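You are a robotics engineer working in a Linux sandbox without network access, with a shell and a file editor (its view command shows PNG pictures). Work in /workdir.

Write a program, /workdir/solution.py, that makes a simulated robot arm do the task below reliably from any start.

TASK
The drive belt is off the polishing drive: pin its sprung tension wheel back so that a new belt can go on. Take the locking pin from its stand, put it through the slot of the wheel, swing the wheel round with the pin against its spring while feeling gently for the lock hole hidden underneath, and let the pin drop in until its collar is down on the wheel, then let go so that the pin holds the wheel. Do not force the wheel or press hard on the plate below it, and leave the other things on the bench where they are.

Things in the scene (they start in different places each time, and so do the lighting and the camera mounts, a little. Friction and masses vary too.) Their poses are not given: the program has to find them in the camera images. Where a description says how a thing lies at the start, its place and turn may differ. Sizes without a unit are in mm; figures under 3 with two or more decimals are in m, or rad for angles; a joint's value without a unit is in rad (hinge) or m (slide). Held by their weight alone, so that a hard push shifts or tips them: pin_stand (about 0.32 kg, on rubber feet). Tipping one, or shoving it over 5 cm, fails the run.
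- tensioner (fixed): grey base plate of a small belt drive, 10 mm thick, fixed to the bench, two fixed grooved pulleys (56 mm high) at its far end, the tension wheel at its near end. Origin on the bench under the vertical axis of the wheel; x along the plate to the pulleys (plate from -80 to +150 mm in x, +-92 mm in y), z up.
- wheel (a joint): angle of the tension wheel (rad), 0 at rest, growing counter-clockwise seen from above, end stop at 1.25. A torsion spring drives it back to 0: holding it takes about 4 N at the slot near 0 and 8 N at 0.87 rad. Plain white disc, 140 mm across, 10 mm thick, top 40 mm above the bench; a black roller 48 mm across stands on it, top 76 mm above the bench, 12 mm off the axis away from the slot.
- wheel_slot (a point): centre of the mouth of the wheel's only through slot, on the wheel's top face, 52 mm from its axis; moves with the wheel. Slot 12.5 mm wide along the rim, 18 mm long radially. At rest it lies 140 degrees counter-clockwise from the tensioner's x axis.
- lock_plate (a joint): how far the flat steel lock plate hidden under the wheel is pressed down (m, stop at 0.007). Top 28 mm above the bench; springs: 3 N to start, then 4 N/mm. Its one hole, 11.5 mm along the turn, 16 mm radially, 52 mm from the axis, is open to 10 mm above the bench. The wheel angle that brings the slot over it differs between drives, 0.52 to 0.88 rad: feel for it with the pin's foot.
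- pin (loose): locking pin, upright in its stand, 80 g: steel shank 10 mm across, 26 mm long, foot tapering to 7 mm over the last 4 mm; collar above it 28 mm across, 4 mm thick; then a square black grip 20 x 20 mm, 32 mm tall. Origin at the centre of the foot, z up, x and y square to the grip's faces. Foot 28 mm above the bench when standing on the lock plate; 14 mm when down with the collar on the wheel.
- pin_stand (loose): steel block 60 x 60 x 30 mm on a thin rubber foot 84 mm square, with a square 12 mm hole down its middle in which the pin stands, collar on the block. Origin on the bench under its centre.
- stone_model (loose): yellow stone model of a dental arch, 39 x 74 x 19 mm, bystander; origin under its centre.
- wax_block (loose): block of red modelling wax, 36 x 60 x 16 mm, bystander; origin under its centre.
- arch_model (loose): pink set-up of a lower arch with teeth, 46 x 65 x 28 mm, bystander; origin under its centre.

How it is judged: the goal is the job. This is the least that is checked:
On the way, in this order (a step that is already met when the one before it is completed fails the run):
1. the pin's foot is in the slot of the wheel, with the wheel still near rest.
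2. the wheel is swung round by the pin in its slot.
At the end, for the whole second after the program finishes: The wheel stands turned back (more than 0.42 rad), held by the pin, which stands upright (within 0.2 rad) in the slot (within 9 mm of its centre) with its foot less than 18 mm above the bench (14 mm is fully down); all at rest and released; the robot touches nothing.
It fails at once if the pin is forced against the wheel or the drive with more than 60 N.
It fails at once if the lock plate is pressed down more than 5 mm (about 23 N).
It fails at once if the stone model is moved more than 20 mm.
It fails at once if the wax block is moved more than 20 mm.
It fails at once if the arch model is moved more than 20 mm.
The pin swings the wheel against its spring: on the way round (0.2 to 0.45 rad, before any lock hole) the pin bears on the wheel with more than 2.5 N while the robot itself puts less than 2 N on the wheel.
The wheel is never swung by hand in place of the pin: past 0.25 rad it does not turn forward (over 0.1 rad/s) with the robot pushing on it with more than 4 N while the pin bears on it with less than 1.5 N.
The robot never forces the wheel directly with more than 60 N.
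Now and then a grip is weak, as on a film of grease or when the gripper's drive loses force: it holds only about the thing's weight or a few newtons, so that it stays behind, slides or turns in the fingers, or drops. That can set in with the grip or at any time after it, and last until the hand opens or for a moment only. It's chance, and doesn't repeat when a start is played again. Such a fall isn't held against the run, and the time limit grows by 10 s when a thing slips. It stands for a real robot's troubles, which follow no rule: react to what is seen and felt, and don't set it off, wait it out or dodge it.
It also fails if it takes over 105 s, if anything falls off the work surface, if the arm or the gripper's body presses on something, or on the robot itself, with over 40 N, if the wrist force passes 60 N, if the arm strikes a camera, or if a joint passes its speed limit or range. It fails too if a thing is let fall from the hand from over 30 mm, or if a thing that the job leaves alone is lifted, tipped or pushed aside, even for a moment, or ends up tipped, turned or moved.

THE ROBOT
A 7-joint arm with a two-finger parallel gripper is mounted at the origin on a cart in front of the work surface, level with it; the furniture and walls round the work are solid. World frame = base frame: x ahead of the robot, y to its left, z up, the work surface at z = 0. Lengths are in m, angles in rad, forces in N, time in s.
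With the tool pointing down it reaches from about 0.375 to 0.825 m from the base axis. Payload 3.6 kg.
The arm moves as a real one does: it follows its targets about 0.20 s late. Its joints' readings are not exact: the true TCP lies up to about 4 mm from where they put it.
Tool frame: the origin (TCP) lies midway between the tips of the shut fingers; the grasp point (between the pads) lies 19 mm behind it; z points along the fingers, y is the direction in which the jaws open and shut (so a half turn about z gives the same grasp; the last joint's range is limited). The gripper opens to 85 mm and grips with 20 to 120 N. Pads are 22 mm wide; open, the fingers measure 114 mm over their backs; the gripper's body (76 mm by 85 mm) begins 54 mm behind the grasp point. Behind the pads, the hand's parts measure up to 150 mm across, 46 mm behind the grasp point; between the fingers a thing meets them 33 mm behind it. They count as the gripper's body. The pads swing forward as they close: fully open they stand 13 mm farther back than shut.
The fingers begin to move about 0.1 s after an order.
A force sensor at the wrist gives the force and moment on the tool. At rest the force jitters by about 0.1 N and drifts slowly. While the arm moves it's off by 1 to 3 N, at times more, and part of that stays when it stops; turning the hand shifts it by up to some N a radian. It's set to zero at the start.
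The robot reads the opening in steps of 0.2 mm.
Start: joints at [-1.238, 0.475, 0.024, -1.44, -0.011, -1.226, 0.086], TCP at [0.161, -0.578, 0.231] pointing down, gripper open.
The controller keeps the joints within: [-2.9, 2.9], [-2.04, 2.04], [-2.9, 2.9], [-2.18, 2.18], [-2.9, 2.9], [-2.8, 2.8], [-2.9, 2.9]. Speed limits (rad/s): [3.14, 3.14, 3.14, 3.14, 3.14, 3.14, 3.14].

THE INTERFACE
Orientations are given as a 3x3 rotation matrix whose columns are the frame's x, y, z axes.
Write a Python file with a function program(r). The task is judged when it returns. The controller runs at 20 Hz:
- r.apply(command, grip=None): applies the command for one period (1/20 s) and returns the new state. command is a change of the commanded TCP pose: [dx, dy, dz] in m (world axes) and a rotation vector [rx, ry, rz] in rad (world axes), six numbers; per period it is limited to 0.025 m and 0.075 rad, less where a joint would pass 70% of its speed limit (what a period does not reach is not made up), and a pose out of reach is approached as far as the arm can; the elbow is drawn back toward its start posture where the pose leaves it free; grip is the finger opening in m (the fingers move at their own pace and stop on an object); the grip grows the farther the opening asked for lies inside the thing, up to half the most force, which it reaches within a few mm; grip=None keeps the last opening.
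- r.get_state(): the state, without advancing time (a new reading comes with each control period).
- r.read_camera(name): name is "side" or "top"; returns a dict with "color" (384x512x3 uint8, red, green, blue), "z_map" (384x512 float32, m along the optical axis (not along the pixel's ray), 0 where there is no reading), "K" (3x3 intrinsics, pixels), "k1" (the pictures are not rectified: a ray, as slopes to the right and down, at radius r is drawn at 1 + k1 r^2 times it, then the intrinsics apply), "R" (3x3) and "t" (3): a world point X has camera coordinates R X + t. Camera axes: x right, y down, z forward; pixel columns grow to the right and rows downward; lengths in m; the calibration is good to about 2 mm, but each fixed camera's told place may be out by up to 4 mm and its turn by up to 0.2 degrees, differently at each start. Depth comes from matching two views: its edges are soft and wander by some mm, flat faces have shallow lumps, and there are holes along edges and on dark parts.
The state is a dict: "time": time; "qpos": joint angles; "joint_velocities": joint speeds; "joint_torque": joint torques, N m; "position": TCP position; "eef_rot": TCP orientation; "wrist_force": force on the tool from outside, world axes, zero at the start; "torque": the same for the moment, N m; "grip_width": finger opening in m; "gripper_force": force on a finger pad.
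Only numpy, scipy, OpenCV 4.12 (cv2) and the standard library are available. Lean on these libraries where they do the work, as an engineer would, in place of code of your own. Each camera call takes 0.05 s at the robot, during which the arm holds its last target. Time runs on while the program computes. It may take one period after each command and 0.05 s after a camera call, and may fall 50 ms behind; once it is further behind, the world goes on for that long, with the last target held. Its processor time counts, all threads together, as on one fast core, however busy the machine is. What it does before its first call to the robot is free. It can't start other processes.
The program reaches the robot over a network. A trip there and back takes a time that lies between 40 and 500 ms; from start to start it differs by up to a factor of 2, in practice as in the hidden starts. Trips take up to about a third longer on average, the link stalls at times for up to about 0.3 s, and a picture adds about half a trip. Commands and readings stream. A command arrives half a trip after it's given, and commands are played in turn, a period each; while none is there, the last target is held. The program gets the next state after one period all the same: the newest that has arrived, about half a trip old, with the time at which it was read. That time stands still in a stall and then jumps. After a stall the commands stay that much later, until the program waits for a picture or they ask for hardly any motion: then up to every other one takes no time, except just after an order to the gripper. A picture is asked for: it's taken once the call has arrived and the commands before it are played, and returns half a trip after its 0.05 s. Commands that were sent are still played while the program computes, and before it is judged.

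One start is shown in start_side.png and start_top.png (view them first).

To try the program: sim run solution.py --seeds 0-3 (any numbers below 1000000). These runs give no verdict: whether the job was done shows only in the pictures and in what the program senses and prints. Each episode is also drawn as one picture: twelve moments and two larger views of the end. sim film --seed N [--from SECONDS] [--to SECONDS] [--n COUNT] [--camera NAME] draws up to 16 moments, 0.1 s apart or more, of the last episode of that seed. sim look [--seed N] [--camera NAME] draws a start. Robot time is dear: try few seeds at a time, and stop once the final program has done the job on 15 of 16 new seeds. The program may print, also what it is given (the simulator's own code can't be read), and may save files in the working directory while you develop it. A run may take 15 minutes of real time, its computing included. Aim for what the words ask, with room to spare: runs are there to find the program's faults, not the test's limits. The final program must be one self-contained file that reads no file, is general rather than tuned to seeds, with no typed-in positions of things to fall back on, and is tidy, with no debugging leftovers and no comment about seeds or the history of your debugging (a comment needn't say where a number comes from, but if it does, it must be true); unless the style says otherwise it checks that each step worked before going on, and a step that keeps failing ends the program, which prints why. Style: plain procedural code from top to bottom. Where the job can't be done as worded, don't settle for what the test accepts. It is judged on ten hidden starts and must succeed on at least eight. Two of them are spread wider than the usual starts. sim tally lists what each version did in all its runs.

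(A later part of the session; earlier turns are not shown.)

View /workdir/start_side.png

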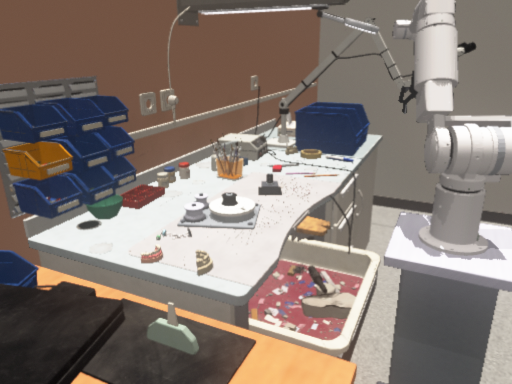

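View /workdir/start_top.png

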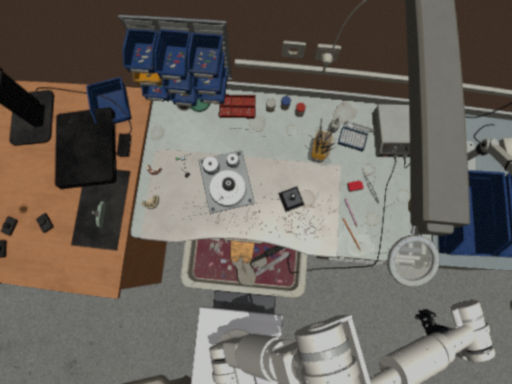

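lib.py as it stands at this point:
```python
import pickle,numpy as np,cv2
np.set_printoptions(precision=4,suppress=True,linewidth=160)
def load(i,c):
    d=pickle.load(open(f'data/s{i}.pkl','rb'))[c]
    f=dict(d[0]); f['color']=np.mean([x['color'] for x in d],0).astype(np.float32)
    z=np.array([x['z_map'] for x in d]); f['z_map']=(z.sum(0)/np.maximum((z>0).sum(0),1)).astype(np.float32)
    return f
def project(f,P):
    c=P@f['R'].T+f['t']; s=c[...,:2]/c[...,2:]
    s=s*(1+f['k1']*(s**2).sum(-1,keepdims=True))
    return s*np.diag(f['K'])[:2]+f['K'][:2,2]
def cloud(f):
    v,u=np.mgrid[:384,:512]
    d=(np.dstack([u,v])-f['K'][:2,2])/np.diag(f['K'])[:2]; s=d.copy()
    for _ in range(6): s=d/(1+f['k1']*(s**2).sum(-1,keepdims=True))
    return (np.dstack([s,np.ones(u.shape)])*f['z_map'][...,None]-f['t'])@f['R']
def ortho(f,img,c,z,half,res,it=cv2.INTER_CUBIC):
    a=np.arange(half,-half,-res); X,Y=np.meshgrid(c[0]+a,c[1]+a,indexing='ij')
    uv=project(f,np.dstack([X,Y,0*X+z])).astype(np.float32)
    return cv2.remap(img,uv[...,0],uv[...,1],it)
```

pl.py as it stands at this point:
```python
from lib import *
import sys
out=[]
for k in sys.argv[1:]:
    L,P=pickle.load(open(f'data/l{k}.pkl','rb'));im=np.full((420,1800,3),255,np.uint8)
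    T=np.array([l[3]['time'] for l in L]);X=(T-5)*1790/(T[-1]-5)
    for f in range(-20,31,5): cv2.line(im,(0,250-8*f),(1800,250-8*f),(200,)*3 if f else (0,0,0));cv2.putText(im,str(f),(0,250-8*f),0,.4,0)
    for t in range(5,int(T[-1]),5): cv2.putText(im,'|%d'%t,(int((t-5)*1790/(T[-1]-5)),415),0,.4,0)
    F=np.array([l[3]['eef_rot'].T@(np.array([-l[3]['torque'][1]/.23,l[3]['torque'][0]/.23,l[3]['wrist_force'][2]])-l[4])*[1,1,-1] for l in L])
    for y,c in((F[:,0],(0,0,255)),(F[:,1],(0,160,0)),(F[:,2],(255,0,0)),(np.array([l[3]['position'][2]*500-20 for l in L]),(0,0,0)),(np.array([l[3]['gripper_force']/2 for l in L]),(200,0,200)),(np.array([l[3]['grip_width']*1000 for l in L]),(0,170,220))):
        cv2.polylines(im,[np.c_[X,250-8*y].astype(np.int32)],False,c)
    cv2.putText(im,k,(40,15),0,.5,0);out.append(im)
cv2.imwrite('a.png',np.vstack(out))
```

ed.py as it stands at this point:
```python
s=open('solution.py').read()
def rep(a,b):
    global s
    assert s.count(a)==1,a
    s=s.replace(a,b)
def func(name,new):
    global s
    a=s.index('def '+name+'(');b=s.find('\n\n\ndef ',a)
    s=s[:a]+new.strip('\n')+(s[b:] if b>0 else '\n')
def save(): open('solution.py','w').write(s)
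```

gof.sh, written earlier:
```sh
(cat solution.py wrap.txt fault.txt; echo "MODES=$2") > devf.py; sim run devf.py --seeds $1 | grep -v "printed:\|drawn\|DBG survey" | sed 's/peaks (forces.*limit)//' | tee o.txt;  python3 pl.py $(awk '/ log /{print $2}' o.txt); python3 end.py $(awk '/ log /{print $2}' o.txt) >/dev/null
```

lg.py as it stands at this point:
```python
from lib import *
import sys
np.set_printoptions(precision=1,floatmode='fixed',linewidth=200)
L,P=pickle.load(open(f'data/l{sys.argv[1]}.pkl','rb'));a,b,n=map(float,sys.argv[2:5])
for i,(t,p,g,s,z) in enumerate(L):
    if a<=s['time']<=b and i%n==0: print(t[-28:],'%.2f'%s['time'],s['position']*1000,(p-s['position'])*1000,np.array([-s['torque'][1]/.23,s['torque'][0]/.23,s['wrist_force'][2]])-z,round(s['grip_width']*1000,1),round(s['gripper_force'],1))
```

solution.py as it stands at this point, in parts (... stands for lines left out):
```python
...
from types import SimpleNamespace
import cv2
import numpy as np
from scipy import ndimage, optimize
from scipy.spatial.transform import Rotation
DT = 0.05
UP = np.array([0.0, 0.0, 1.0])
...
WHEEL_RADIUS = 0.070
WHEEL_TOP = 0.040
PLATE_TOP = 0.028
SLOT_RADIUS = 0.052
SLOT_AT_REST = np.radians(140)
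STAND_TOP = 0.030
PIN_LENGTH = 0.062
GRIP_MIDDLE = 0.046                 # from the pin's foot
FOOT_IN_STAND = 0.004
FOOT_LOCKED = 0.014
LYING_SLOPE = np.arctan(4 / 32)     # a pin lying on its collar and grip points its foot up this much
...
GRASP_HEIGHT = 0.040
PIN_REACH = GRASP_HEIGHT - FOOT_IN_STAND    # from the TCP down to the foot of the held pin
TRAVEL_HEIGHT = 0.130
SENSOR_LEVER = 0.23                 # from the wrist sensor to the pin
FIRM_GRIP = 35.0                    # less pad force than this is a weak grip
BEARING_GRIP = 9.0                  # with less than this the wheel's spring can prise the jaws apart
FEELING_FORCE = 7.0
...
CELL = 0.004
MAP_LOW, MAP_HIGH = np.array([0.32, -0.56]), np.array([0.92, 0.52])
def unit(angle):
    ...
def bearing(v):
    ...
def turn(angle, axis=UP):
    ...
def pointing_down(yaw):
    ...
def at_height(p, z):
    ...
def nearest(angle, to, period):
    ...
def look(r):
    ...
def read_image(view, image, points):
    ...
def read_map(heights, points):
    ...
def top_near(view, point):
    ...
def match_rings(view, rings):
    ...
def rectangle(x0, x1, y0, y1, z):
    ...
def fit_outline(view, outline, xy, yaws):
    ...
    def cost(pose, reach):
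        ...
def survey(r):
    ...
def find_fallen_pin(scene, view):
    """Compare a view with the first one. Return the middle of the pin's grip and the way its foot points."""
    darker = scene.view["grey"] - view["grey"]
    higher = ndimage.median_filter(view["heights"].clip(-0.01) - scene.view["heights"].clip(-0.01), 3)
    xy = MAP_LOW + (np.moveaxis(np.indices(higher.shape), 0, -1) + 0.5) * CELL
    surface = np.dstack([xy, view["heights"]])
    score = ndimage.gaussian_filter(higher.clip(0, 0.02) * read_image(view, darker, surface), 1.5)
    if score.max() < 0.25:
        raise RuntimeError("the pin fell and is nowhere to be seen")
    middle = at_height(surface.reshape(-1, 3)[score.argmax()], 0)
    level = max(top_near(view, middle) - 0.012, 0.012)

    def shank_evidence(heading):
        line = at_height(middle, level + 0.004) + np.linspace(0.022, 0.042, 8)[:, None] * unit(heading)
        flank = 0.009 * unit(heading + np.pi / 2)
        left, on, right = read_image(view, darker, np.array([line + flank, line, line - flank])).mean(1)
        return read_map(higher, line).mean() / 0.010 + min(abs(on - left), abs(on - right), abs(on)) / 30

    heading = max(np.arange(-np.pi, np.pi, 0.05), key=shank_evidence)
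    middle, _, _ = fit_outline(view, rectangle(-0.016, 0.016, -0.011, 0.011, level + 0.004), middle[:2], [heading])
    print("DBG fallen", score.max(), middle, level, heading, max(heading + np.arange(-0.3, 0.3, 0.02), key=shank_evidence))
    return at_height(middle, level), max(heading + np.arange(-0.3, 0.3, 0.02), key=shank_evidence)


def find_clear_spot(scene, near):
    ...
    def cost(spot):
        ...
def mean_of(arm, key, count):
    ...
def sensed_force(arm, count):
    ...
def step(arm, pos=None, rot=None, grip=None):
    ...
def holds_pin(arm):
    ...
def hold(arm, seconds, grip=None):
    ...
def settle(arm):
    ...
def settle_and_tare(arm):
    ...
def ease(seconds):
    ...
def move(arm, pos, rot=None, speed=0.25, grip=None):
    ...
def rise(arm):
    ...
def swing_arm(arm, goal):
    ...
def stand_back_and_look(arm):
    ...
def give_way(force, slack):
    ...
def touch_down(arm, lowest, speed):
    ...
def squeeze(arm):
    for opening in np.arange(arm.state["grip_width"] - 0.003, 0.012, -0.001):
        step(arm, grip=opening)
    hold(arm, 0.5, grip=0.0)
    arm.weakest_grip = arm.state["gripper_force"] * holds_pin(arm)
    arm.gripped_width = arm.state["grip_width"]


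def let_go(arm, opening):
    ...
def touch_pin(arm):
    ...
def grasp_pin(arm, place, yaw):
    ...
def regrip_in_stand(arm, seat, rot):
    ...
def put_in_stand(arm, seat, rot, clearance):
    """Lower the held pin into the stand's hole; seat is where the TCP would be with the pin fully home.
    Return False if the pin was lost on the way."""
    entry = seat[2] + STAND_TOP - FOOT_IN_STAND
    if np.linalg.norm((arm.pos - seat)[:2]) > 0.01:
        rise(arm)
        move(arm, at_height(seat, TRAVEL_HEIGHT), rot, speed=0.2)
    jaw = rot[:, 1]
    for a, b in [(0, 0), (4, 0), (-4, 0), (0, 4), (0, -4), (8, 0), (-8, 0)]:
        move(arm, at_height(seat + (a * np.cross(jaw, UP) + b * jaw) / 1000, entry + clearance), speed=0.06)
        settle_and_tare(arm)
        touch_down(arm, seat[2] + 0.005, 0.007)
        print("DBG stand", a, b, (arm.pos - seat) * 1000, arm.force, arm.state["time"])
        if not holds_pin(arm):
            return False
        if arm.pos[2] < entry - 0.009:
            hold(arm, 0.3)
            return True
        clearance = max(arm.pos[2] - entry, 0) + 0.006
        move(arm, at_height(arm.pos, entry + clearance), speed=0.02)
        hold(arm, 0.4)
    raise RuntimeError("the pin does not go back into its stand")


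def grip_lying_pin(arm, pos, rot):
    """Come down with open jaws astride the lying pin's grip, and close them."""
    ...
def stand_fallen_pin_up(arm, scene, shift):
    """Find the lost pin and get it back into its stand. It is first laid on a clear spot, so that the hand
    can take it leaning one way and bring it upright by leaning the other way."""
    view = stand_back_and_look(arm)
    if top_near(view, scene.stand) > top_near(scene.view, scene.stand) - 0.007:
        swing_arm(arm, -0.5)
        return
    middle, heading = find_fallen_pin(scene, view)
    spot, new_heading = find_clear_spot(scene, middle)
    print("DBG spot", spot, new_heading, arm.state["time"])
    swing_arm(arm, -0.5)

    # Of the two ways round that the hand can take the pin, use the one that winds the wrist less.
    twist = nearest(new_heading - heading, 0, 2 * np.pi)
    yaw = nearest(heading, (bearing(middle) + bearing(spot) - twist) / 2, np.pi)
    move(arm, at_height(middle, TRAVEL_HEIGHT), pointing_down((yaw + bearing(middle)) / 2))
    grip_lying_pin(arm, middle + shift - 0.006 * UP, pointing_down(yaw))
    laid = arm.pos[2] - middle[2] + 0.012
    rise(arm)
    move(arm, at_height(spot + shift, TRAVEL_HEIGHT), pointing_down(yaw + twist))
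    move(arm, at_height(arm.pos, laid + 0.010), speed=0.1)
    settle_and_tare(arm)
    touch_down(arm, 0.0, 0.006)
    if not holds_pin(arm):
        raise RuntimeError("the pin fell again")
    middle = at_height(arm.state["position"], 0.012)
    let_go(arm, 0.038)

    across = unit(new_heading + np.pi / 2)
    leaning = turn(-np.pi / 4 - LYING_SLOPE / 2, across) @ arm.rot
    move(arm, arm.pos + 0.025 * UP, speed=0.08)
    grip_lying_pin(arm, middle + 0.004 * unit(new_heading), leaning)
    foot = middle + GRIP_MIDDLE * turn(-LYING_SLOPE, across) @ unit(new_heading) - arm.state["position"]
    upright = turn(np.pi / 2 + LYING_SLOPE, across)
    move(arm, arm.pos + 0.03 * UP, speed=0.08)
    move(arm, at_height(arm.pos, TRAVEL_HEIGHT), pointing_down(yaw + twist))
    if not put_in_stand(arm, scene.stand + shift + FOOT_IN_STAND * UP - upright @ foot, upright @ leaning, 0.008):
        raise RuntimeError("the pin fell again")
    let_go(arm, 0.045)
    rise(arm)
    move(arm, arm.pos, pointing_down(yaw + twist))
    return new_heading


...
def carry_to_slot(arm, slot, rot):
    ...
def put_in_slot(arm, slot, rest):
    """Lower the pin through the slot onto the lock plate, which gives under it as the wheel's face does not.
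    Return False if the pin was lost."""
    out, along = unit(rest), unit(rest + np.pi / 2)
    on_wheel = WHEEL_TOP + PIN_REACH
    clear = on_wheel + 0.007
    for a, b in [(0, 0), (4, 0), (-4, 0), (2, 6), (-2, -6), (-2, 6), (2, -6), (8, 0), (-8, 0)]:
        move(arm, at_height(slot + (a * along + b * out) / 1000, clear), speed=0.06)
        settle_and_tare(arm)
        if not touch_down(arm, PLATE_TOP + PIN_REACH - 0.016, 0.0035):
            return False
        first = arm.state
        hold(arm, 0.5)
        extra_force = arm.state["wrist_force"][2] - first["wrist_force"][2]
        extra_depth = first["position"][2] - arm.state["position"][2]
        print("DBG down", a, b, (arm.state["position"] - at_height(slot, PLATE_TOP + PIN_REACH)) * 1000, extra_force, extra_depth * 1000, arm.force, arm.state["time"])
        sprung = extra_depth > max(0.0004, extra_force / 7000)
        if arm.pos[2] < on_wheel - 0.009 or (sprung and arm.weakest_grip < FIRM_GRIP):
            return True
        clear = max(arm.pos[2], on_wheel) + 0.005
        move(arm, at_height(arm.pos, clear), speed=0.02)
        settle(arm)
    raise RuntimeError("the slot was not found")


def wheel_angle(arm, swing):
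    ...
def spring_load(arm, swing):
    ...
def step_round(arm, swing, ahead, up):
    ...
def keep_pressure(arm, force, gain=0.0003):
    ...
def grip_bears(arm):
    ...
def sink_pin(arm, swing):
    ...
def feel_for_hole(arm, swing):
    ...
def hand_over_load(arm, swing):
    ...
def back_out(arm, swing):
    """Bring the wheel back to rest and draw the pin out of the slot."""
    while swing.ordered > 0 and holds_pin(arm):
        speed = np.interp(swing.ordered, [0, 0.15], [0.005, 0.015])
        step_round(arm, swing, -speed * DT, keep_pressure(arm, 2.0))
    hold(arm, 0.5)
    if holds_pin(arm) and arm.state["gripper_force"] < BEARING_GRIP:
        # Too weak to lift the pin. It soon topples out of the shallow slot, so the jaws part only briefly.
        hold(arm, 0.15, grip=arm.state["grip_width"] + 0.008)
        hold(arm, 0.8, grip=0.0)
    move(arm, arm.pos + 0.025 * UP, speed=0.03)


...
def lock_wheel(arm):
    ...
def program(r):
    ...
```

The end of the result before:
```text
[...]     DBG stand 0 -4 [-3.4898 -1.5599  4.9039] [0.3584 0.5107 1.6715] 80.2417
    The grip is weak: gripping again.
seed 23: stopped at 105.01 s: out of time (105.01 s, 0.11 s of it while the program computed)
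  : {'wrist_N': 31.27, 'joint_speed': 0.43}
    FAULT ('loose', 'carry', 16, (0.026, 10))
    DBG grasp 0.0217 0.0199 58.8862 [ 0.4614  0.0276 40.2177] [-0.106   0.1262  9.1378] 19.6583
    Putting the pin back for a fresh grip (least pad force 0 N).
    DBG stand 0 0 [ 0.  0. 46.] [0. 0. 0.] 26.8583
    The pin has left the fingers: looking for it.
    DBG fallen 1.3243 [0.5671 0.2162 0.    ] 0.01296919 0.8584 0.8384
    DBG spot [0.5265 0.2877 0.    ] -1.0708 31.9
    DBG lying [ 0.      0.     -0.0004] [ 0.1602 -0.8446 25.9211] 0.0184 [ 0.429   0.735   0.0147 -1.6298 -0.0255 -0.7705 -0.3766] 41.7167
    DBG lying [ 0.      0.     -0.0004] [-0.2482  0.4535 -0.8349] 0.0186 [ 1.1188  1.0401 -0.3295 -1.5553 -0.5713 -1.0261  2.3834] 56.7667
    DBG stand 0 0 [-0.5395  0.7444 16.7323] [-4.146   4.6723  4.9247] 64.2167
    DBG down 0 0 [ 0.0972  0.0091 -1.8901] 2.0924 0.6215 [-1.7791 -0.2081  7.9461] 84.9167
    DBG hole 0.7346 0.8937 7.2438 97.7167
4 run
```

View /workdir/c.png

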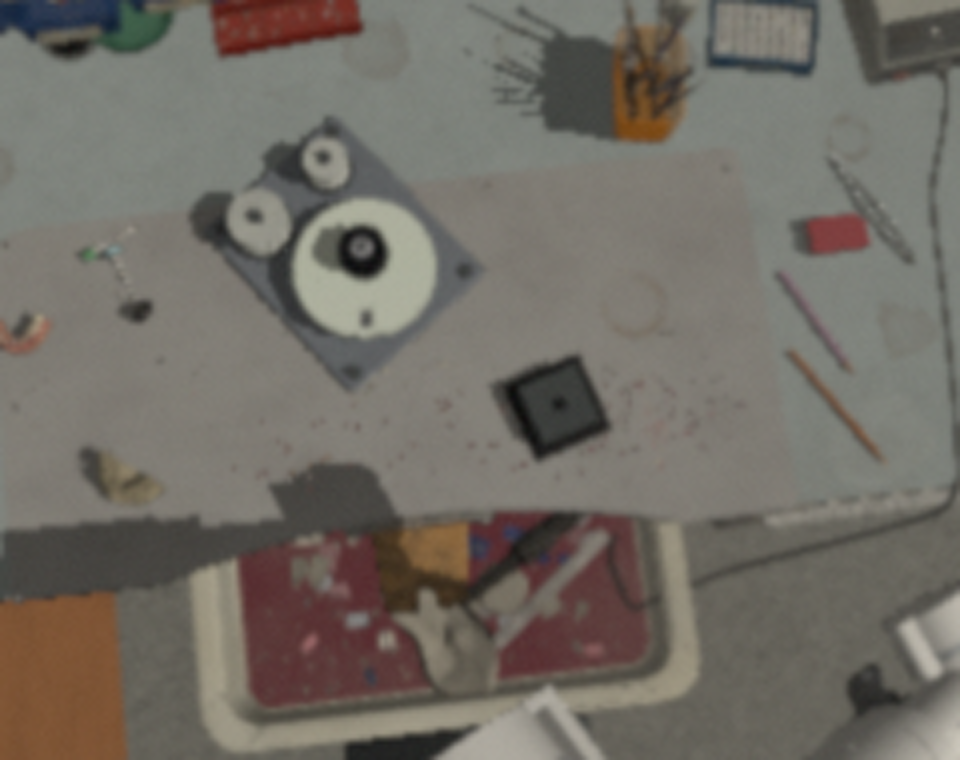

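```bash
cd /workdir; cat > tl.py <<'E'
from lib import *
import sys,itertools
np.set_printoptions(precision=1)
L,P=pickle.load(open(f'data/l{sys.argv[1]}.pkl','rb'))
for k,g in itertools.groupby(L,lambda l:l[0].replace('/hold','').replace('lock_wheel/','')):
    g=list(g);print('%.1f %.1f'%(g[0][3]['time'],len(g)*.05),k,g[-1][3]['position']*1000,'%.0f'%max(l[3]['wrist_force'][2]-l[4][2] for l in g))
E
python3 tl.py 34483; python3 pl.py 72761 34483 85481; ls -t pics | head -5
```

View /workdir/a.png

```text
0.3 0.9 swing_arm/move [ 127.3 -461.4  170.1] 2
1.2 1.2 swing_arm [ 309.9 -254.4  130.8] 3
2.3 2.3 grasp_pin/move [ 477.5 -244.3   66.9] 2
4.6 1.2 grasp_pin/touch_pin/settle_and_tare/settle [ 475.7 -245.3   40.2] 1
5.8 3.4 grasp_pin/touch_pin [ 475.9 -245.7   40.3] 1
9.2 2.1 grasp_pin/move [ 476.9 -249.1   40. ] 1
11.3 0.1 grasp_pin [ 477.  -248.9   40. ] -1
11.3 1.0 grasp_pin/touch_pin/settle_and_tare/settle [ 477.9 -247.6   40.2] 0
12.3 2.7 grasp_pin/touch_pin [ 476.9 -248.4   40.2] 0
15.0 1.3 grasp_pin [ 473.7 -251.2   40.3] 0
16.3 0.3 grasp_pin/move [ 473.8 -251.3   40.4] 3
16.6 0.8 grasp_pin/squeeze [ 473.7 -251.2   40.4] 5
17.4 0.1 grasp_pin [ 473.7 -251.3   40.4] 5
17.4 0.9 carry_to_slot/move [ 472.6 -251.6   60.6] 5
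18.3 0.7 carry_to_slot/settle [ 473.3 -251.7   74.2] -0
19.0 0.5 carry_to_slot/rise/move [ 472.5 -251.6   84.6] -1
19.5 1.4 carry_to_slot/move [546.7   7.6 133.1] 2
20.9 0.3 stand_fallen_pin_up/stand_back_and_look/rise/move [561.   63.7 132.9] 1
21.2 1.2 stand_fallen_pin_up/stand_back_and_look/swing_arm/move [435.7  53.1 129.4] 2
22.4 1.6 stand_fallen_pin_up/stand_back_and_look/swing_arm [ 264.8 -299.2  130.4] 3
24.0 0.2 stand_fallen_pin_up/stand_back_and_look [ 229.  -327.3  130.4] 1
24.7 0.3 stand_fallen_pin_up/swing_arm/move [ 216.1 -336.5  129.9] -0
25.0 0.8 stand_fallen_pin_up/swing_arm [ 293.8 -273.6  129.3] 2
25.7 0.9 stand_fallen_pin_up/move [ 460.4 -119.   131.1] 1
26.6 1.7 stand_fallen_pin_up/grip_lying_pin/move [527.2 -74.7  64.3] 1
28.3 1.6 stand_fallen_pin_up/grip_lying_pin/settle_and_tare/settle [526.6 -74.7  31.9] 0
29.9 2.1 stand_fallen_pin_up/grip_lying_pin/touch_down [526.6 -74.7  16.9] 1
32.0 1.7 stand_fallen_pin_up/grip_lying_pin/squeeze [526.4 -74.7  13. ] 9
33.7 1.0 stand_fallen_pin_up/rise/move [526.  -75.8  90.4] 11
34.7 1.7 stand_fallen_pin_up/move [ 578.5 -154.4   45.2] 2
36.4 1.4 stand_fallen_pin_up/settle_and_tare/settle [ 577.5 -154.5   14. ] 1
37.7 1.2 stand_fallen_pin_up/touch_down [ 578.7 -154.6   13.1] 10
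38.9 0.5 stand_fallen_pin_up/let_go [ 578.7 -154.    11.8] 19
39.4 0.4 stand_fallen_pin_up/move [ 577.4 -154.4   12.3] 0
39.7 1.2 stand_fallen_pin_up/grip_lying_pin/move [ 576.1 -158.8   37.2] 2
41.0 0.9 stand_fallen_pin_up/grip_lying_pin/settle_and_tare/settle [ 579.9 -150.8   30. ] 3
41.9 2.1 stand_fallen_pin_up/grip_lying_pin/touch_down [ 579.7 -150.7   15. ] 1
43.9 1.7 stand_fallen_pin_up/grip_lying_pin/squeeze [ 579.9 -150.8   11.5] 3
45.6 1.4 stand_fallen_pin_up/move [ 579.  -148.2   95.8] 3
47.0 0.3 stand_fallen_pin_up/put_in_stand/rise/move [ 582.6 -139.2  125.5] 2
47.3 1.8 stand_fallen_pin_up/put_in_stand/move [ 473.7 -253.   101.3] -0
49.1 0.8 stand_fallen_pin_up/put_in_stand/settle_and_tare/settle [ 473.5 -253.3   80.8] 7
49.8 0.8 stand_fallen_pin_up/put_in_stand/touch_down [ 473.5 -253.7   80.4] 7
50.6 0.4 stand_fallen_pin_up/put_in_stand/move [ 473.7 -254.    80. ] 13
50.9 0.4 stand_fallen_pin_up/put_in_stand [ 472.9 -253.2   84.1] 4
51.3 0.3 stand_fallen_pin_up/put_in_stand/move [ 472.9 -252.9   85.9] -7
51.6 1.3 stand_fallen_pin_up/put_in_stand/settle_and_tare/settle [ 475.  -248.2   86.4] -7
52.9 4.9 stand_fallen_pin_up/put_in_stand/touch_down [ 474.4 -249.2   55.5] 9
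57.8 0.3 stand_fallen_pin_up/put_in_stand [ 474.3 -249.7   55.4] 15
58.1 0.5 stand_fallen_pin_up/let_go [ 473.  -250.8   54.3] 14
58.6 0.7 stand_fallen_pin_up/rise/move [ 473.3 -249.4   83.6] 1
59.3 1.0 stand_fallen_pin_up/move [ 472.2 -246.7  126.7] 2
60.2 0.1 regrip_in_stand/let_go [ 471.8 -247.8  127.1] -0
60.3 2.9 regrip_in_stand/move [ 473.6 -251.8   62.4] 1
63.2 1.2 regrip_in_stand/settle [ 473.5 -251.9   39.9] 0
64.4 1.7 regrip_in_stand/squeeze [ 473.5 -252.1   40.1] 4
66.1 0.9 carry_to_slot/move [ 473.2 -251.7   59.9] 5
67.0 0.8 carry_to_slot/settle [ 473.5 -251.9   74.1] 0
67.8 0.5 carry_to_slot/rise/move [ 473.  -251.8   84.1] -1
68.3 1.4 carry_to_slot/move [546.6   7.9 133.2] 3
69.7 0.8 put_in_slot/put_in_slot/move [564.   68.5 107.1] 1
70.5 1.5 put_in_slot/put_in_slot/settle_and_tare/settle [562.5  67.3  81.5] -0
71.9 6.2 put_in_slot/put_in_slot/touch_down [563.1  67.4  63.2] 5
78.1 0.5 put_in_slot/put_in_slot [563.   67.5  62.6] 8
78.6 0.1 feel_for_hole [563.   67.4  62.6] 8
78.6 11.0 feel_for_hole/step_round [540.8  38.7  62.2] 9
89.6 5.6 feel_for_hole/sink_pin/step_round [541.3  36.3  49.8] 8
95.2 0.1 hand_over_load [541.4  36.3  49.8] 9
95.2 2.1 hand_over_load/step_round [541.6  37.7  49.8] 14
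97.3 0.5 let_go [539.5  38.5  48.6] 11
97.8 0.7 stand_back_and_look/rise/move [541.9  38.6  81. ] 1
98.5 0.6 stand_back_and_look/swing_arm/move [502.5  33.5 130.7] 3
99.1 1.6 stand_back_and_look/swing_arm [ 269.5 -295.3  130.6] 4
100.6 0.2 stand_back_and_look [ 231.5 -325.7  130.5] 3
101.2 0.7 settle [ 215.9 -336.7  129.8] 1
film_38_23.png
film_38_22.png
film_38_21.png
film_38_20.png
film_34_23.png
```

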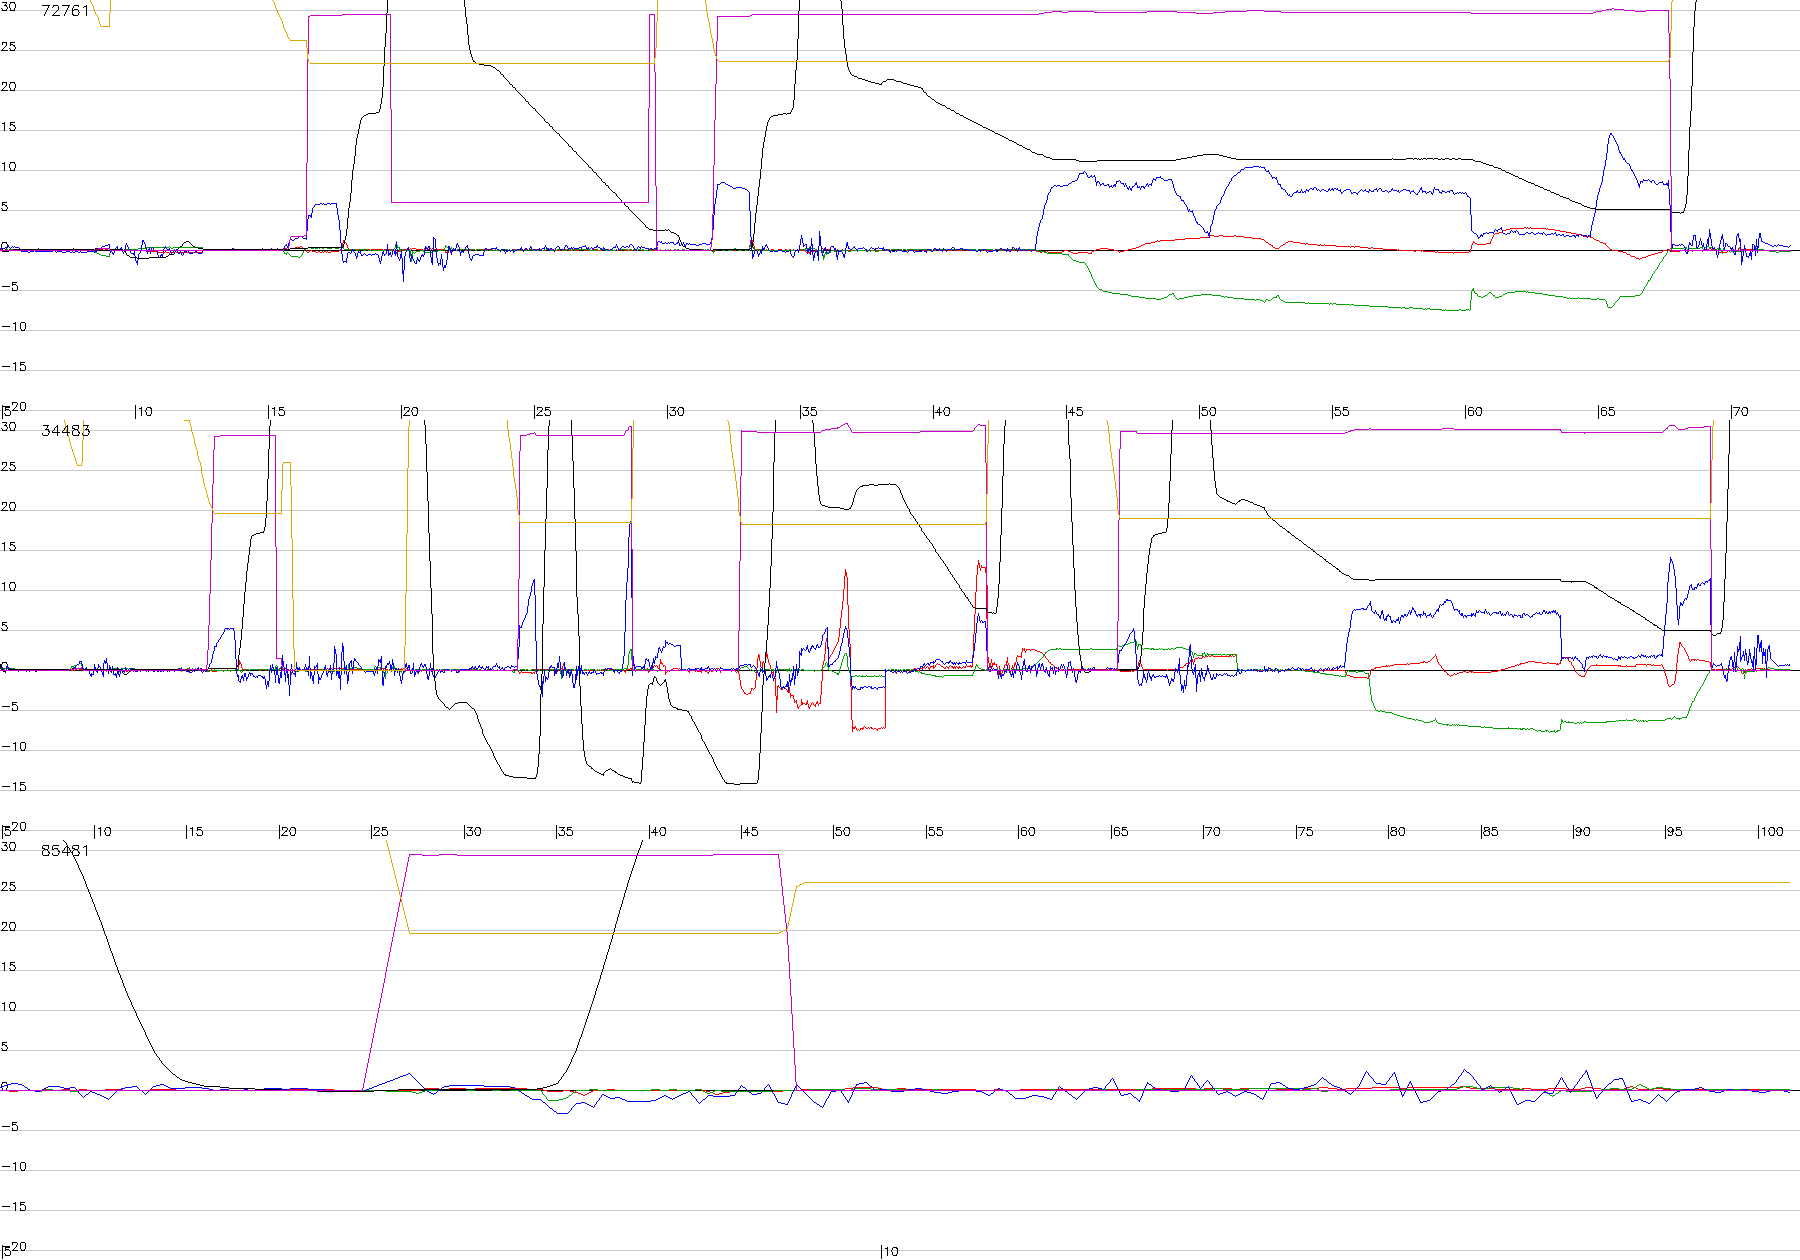

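```bash
cd /workdir; python3 - <<'E'
from ed import *
rep("upright @ leaning, 0.008)","upright @ leaning, 0.015)")
rep("""    rise(arm)
    move(arm, arm.pos, pointing_down(yaw + twist))
    return new_heading""","""    move(arm, at_height(arm.pos, 0.085), pointing_down(yaw + twist))
    return new_heading""")
rep("middle + shift - 0.006 * UP","middle + shift - 0.003 * UP")
rep("laid + 0.010), speed=0.1)","laid + 0.015), speed=0.1)")
rep("touch_down(arm, 0.0, 0.006)","touch_down(arm, 0.0, 0.007)")
rep("""0.012, -0.001):
        step(arm, grip=opening)""","""0.012, -0.001):
        step(arm, grip=opening)""")
rep("""    level = max(top_near(view, middle) - 0.012, 0.012)
""","""    level = max(top_near(view, middle) - 0.012, 0.012)
    if level > WHEEL_TOP + 0.022:
        raise RuntimeError("the pin fell and is propped up where it cannot be taken safely")
""")
rep("""    hold(arm, 0.5)
    if holds_pin(arm) and arm.state["gripper_force"] < BEARING_GRIP:""","""    hold(arm, 0.4)
    for _ in range(50):
        if arm.force[2] < 3:
            break
        step(arm, arm.pos + at_height(give_way(arm.force, 1.0), 0.003 * DT))
    if holds_pin(arm) and arm.state["gripper_force"] < BEARING_GRIP:""")
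save()
E
bash gof.sh 7-10 "{10747:('fake','put_in_slot',60,3),41782:('loose','feel_for_hole',110,(.03,12)),14416:('fake','feel_for_hole',140,3),6901:('loose','carry',18,(.026,4))}"
```

View /workdir/a.png

```text
seed 7: ran (88.43 s)
  : {'wrist_N': 14.25, 'joint_speed': 0.38}
    FAULT ('fake', 'put_in_slot', 60, 3)
    DBG grasp 0.0237 0.0215 58.5062 [-2.247  -4.6592 40.2591] [ 1.8849 -0.4173  3.1508] 16.9
    DBG down 0 0 [ 0.2195 -0.0285 -1.1742] 2.0556 0.6191 [-0.1939  1.0101  7.4246] 29.5083
    The pin did not lock: bringing the wheel back.
    Putting the pin back for a fresh grip (least pad force 0 N).
    DBG stand 0 0 [-0.7278  0.      4.7   ] [-0.0156  0.0019  0.1578] 43.1667
    DBG down 0 0 [ 0.2058  0.0383 -1.6203] 1.6594 0.5689 [-0.2374  1.1754  8.1063] 59.5167
    DBG hole 0.7677 0.9009 6.7263 72.4667
    Done: the pin holds the wheel at 0.77 rad; its top is seen 74 mm above the bench.
    weak [(23.5583, 3, 'lock_wheel/put_in_slot/put_in_slot/touch_down'), (31.3667, 2.710956330411136, 'lock_wheel/back_out/hold')]
    log 10747
seed 8: stopped at 105.01 s: out of time (105.01 s, 0.1 s of it while the program computed)
  : {'wrist_N': 22.6, 'joint_speed': 0.45}
    FAULT ('loose', 'feel_for_hole', 110, (0.03, 12))
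    DBG grasp 0.0254 0.023 58.5239 [ 5.4226 -2.0032 40.2016] [1.7128 1.5295 3.8876] 17.975
    DBG down 0 0 [ 0.095  -0.1523 -1.6788] 3.9998 1.0853 [-1.9074  0.1111  9.4559] 31.2417
    The pin did not lock: bringing the wheel back.
    The pin has left the fingers: looking for it.
    DBG fallen 1.9057 [0.5612 0.0741 0.    ] 0.012 -0.6916 -0.6716
    DBG spot [0.4974 0.2103 0.    ] 1.9708 45.7917
    DBG lying [ 0.      0.     -0.0004] [-0.1835  0.2772  6.4355] 0.0186 [ 0.2324  0.6969 -0.035  -1.7302  0.0343 -0.7186  0.8536] 55.3417
    DBG lying [ 0.      0.     -0.0004] [0.0796 0.2152 0.4162] 0.0184 [-0.195   0.8506  0.3603 -1.6629  0.6164 -1.0533 -2.2979] 70.9833
    DBG stand 0 0 [ 0.     -0.0716 28.2762] [ 1.1616 -3.8475  7.3043] 77.6417
    DBG stand 4 0 [ 1.5577 -3.7143 28.9648] [ 0.5864 -3.5504  8.3651] 80.9917
    DBG stand -4 0 [-1.644   2.2878  4.8648] [-0.0855 -0.0317  0.3174] 88.0917
seed 9: ran (99.43 s)
  : {'wrist_N': 21.73, 'joint_speed': 0.41}
    FAULT ('fake', 'feel_for_hole', 140, 3)
    DBG grasp 0.0219 0.0201 58.5796 [-3.8956 -4.6114 40.1743] [1.9778 1.328  3.5905] 18.8917
    DBG down 0 0 [ 0.1113  0.0598 -1.8508] 3.1225 0.8796 [-1.0781  0.2493  8.5752] 31.6833
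    The pin did not lock: bringing the wheel back.
    Putting the pin back for a fresh grip (least pad force 0 N).
    DBG stand 0 0 [-0.5135 -0.0024  4.7   ] [-0.8992 -0.6662  0.6025] 53.7833
    DBG down 0 0 [ 0.0809  0.0103 -2.298 ] 3.752 1.0336 [-1.3339  0.2948  9.2598] 70.5333
    DBG hole 0.7877 0.9803 6.0552 85.1417
    Done: the pin holds the wheel at 0.80 rad; its top is seen 76 mm above the bench.
    weak [(38.6833, 3, 'lock_wheel/feel_for_hole/step_round'), (42.0917, 1.8756874208338559, 'lock_wheel/back_out/hold')]
    log 14416
seed 10: stopped at 105.01 s: out of time (105.01 s, 0.16 s of it while the program computed)
  : {'wrist_N': 34.7, 'joint_speed': 0.58}
    FAULT ('loose', 'carry', 18, (0.026, 4))
    DBG grasp 0.0219 0.0201 58.5632 [ 1.5736 -5.2522 40.2455] [1.4021 1.4261 3.4228] 18.75
    Putting the pin back for a fresh grip (least pad force 0 N).
    DBG stand 0 0 [ 0.  0. 46.] [0. 0. 0.] 24.85
    The pin has left the fingers: looking for it.
    DBG fallen 1.2136 [0.6176 0.2573 0.    ] 0.012717705 1.9084 1.9284
    DBG spot [0.4776 0.0479 0.    ] -1.4708 29.0
    DBG lying [ 0.      0.     -0.0004] [-0.2662  0.3469  7.4583] 0.0186 [ 0.4425  0.8321  0.0217 -1.4241 -0.0189 -0.8889  1.6832] 40.0583
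    DBG lying [ 0.      0.     -0.0004] [-0.0653  0.5046 -0.814 ] 0.0186 [ 0.8789  0.9496 -0.389  -1.8846 -0.5644 -0.8669 -0.6096] 56.8583
    DBG stand 0 0 [ 0.      0.0357 24.5442] [-0.95    2.9776  6.715 ] 65.4083
    DBG stand 4 0 [ 0.3993 -3.9569 24.9655] [-0.9387  3.4898  7.1078] 68.9583
    DBG stand -4 0 [-0.3993  3.9925 24.8984] [-1.152   3.0662  6.474 ] 73.0583
    DBG stand 0 4 [ 3.98    0.415  25.0568] [-0.6108  4.0445  7.1263] 76.8583
    DBG stand 0 -4 [-3.98   -0.3993  4.7   ] [-0.0143  0.0192  0.6108] 82.5083
    The grip is weak: gripping again.
4 run
```

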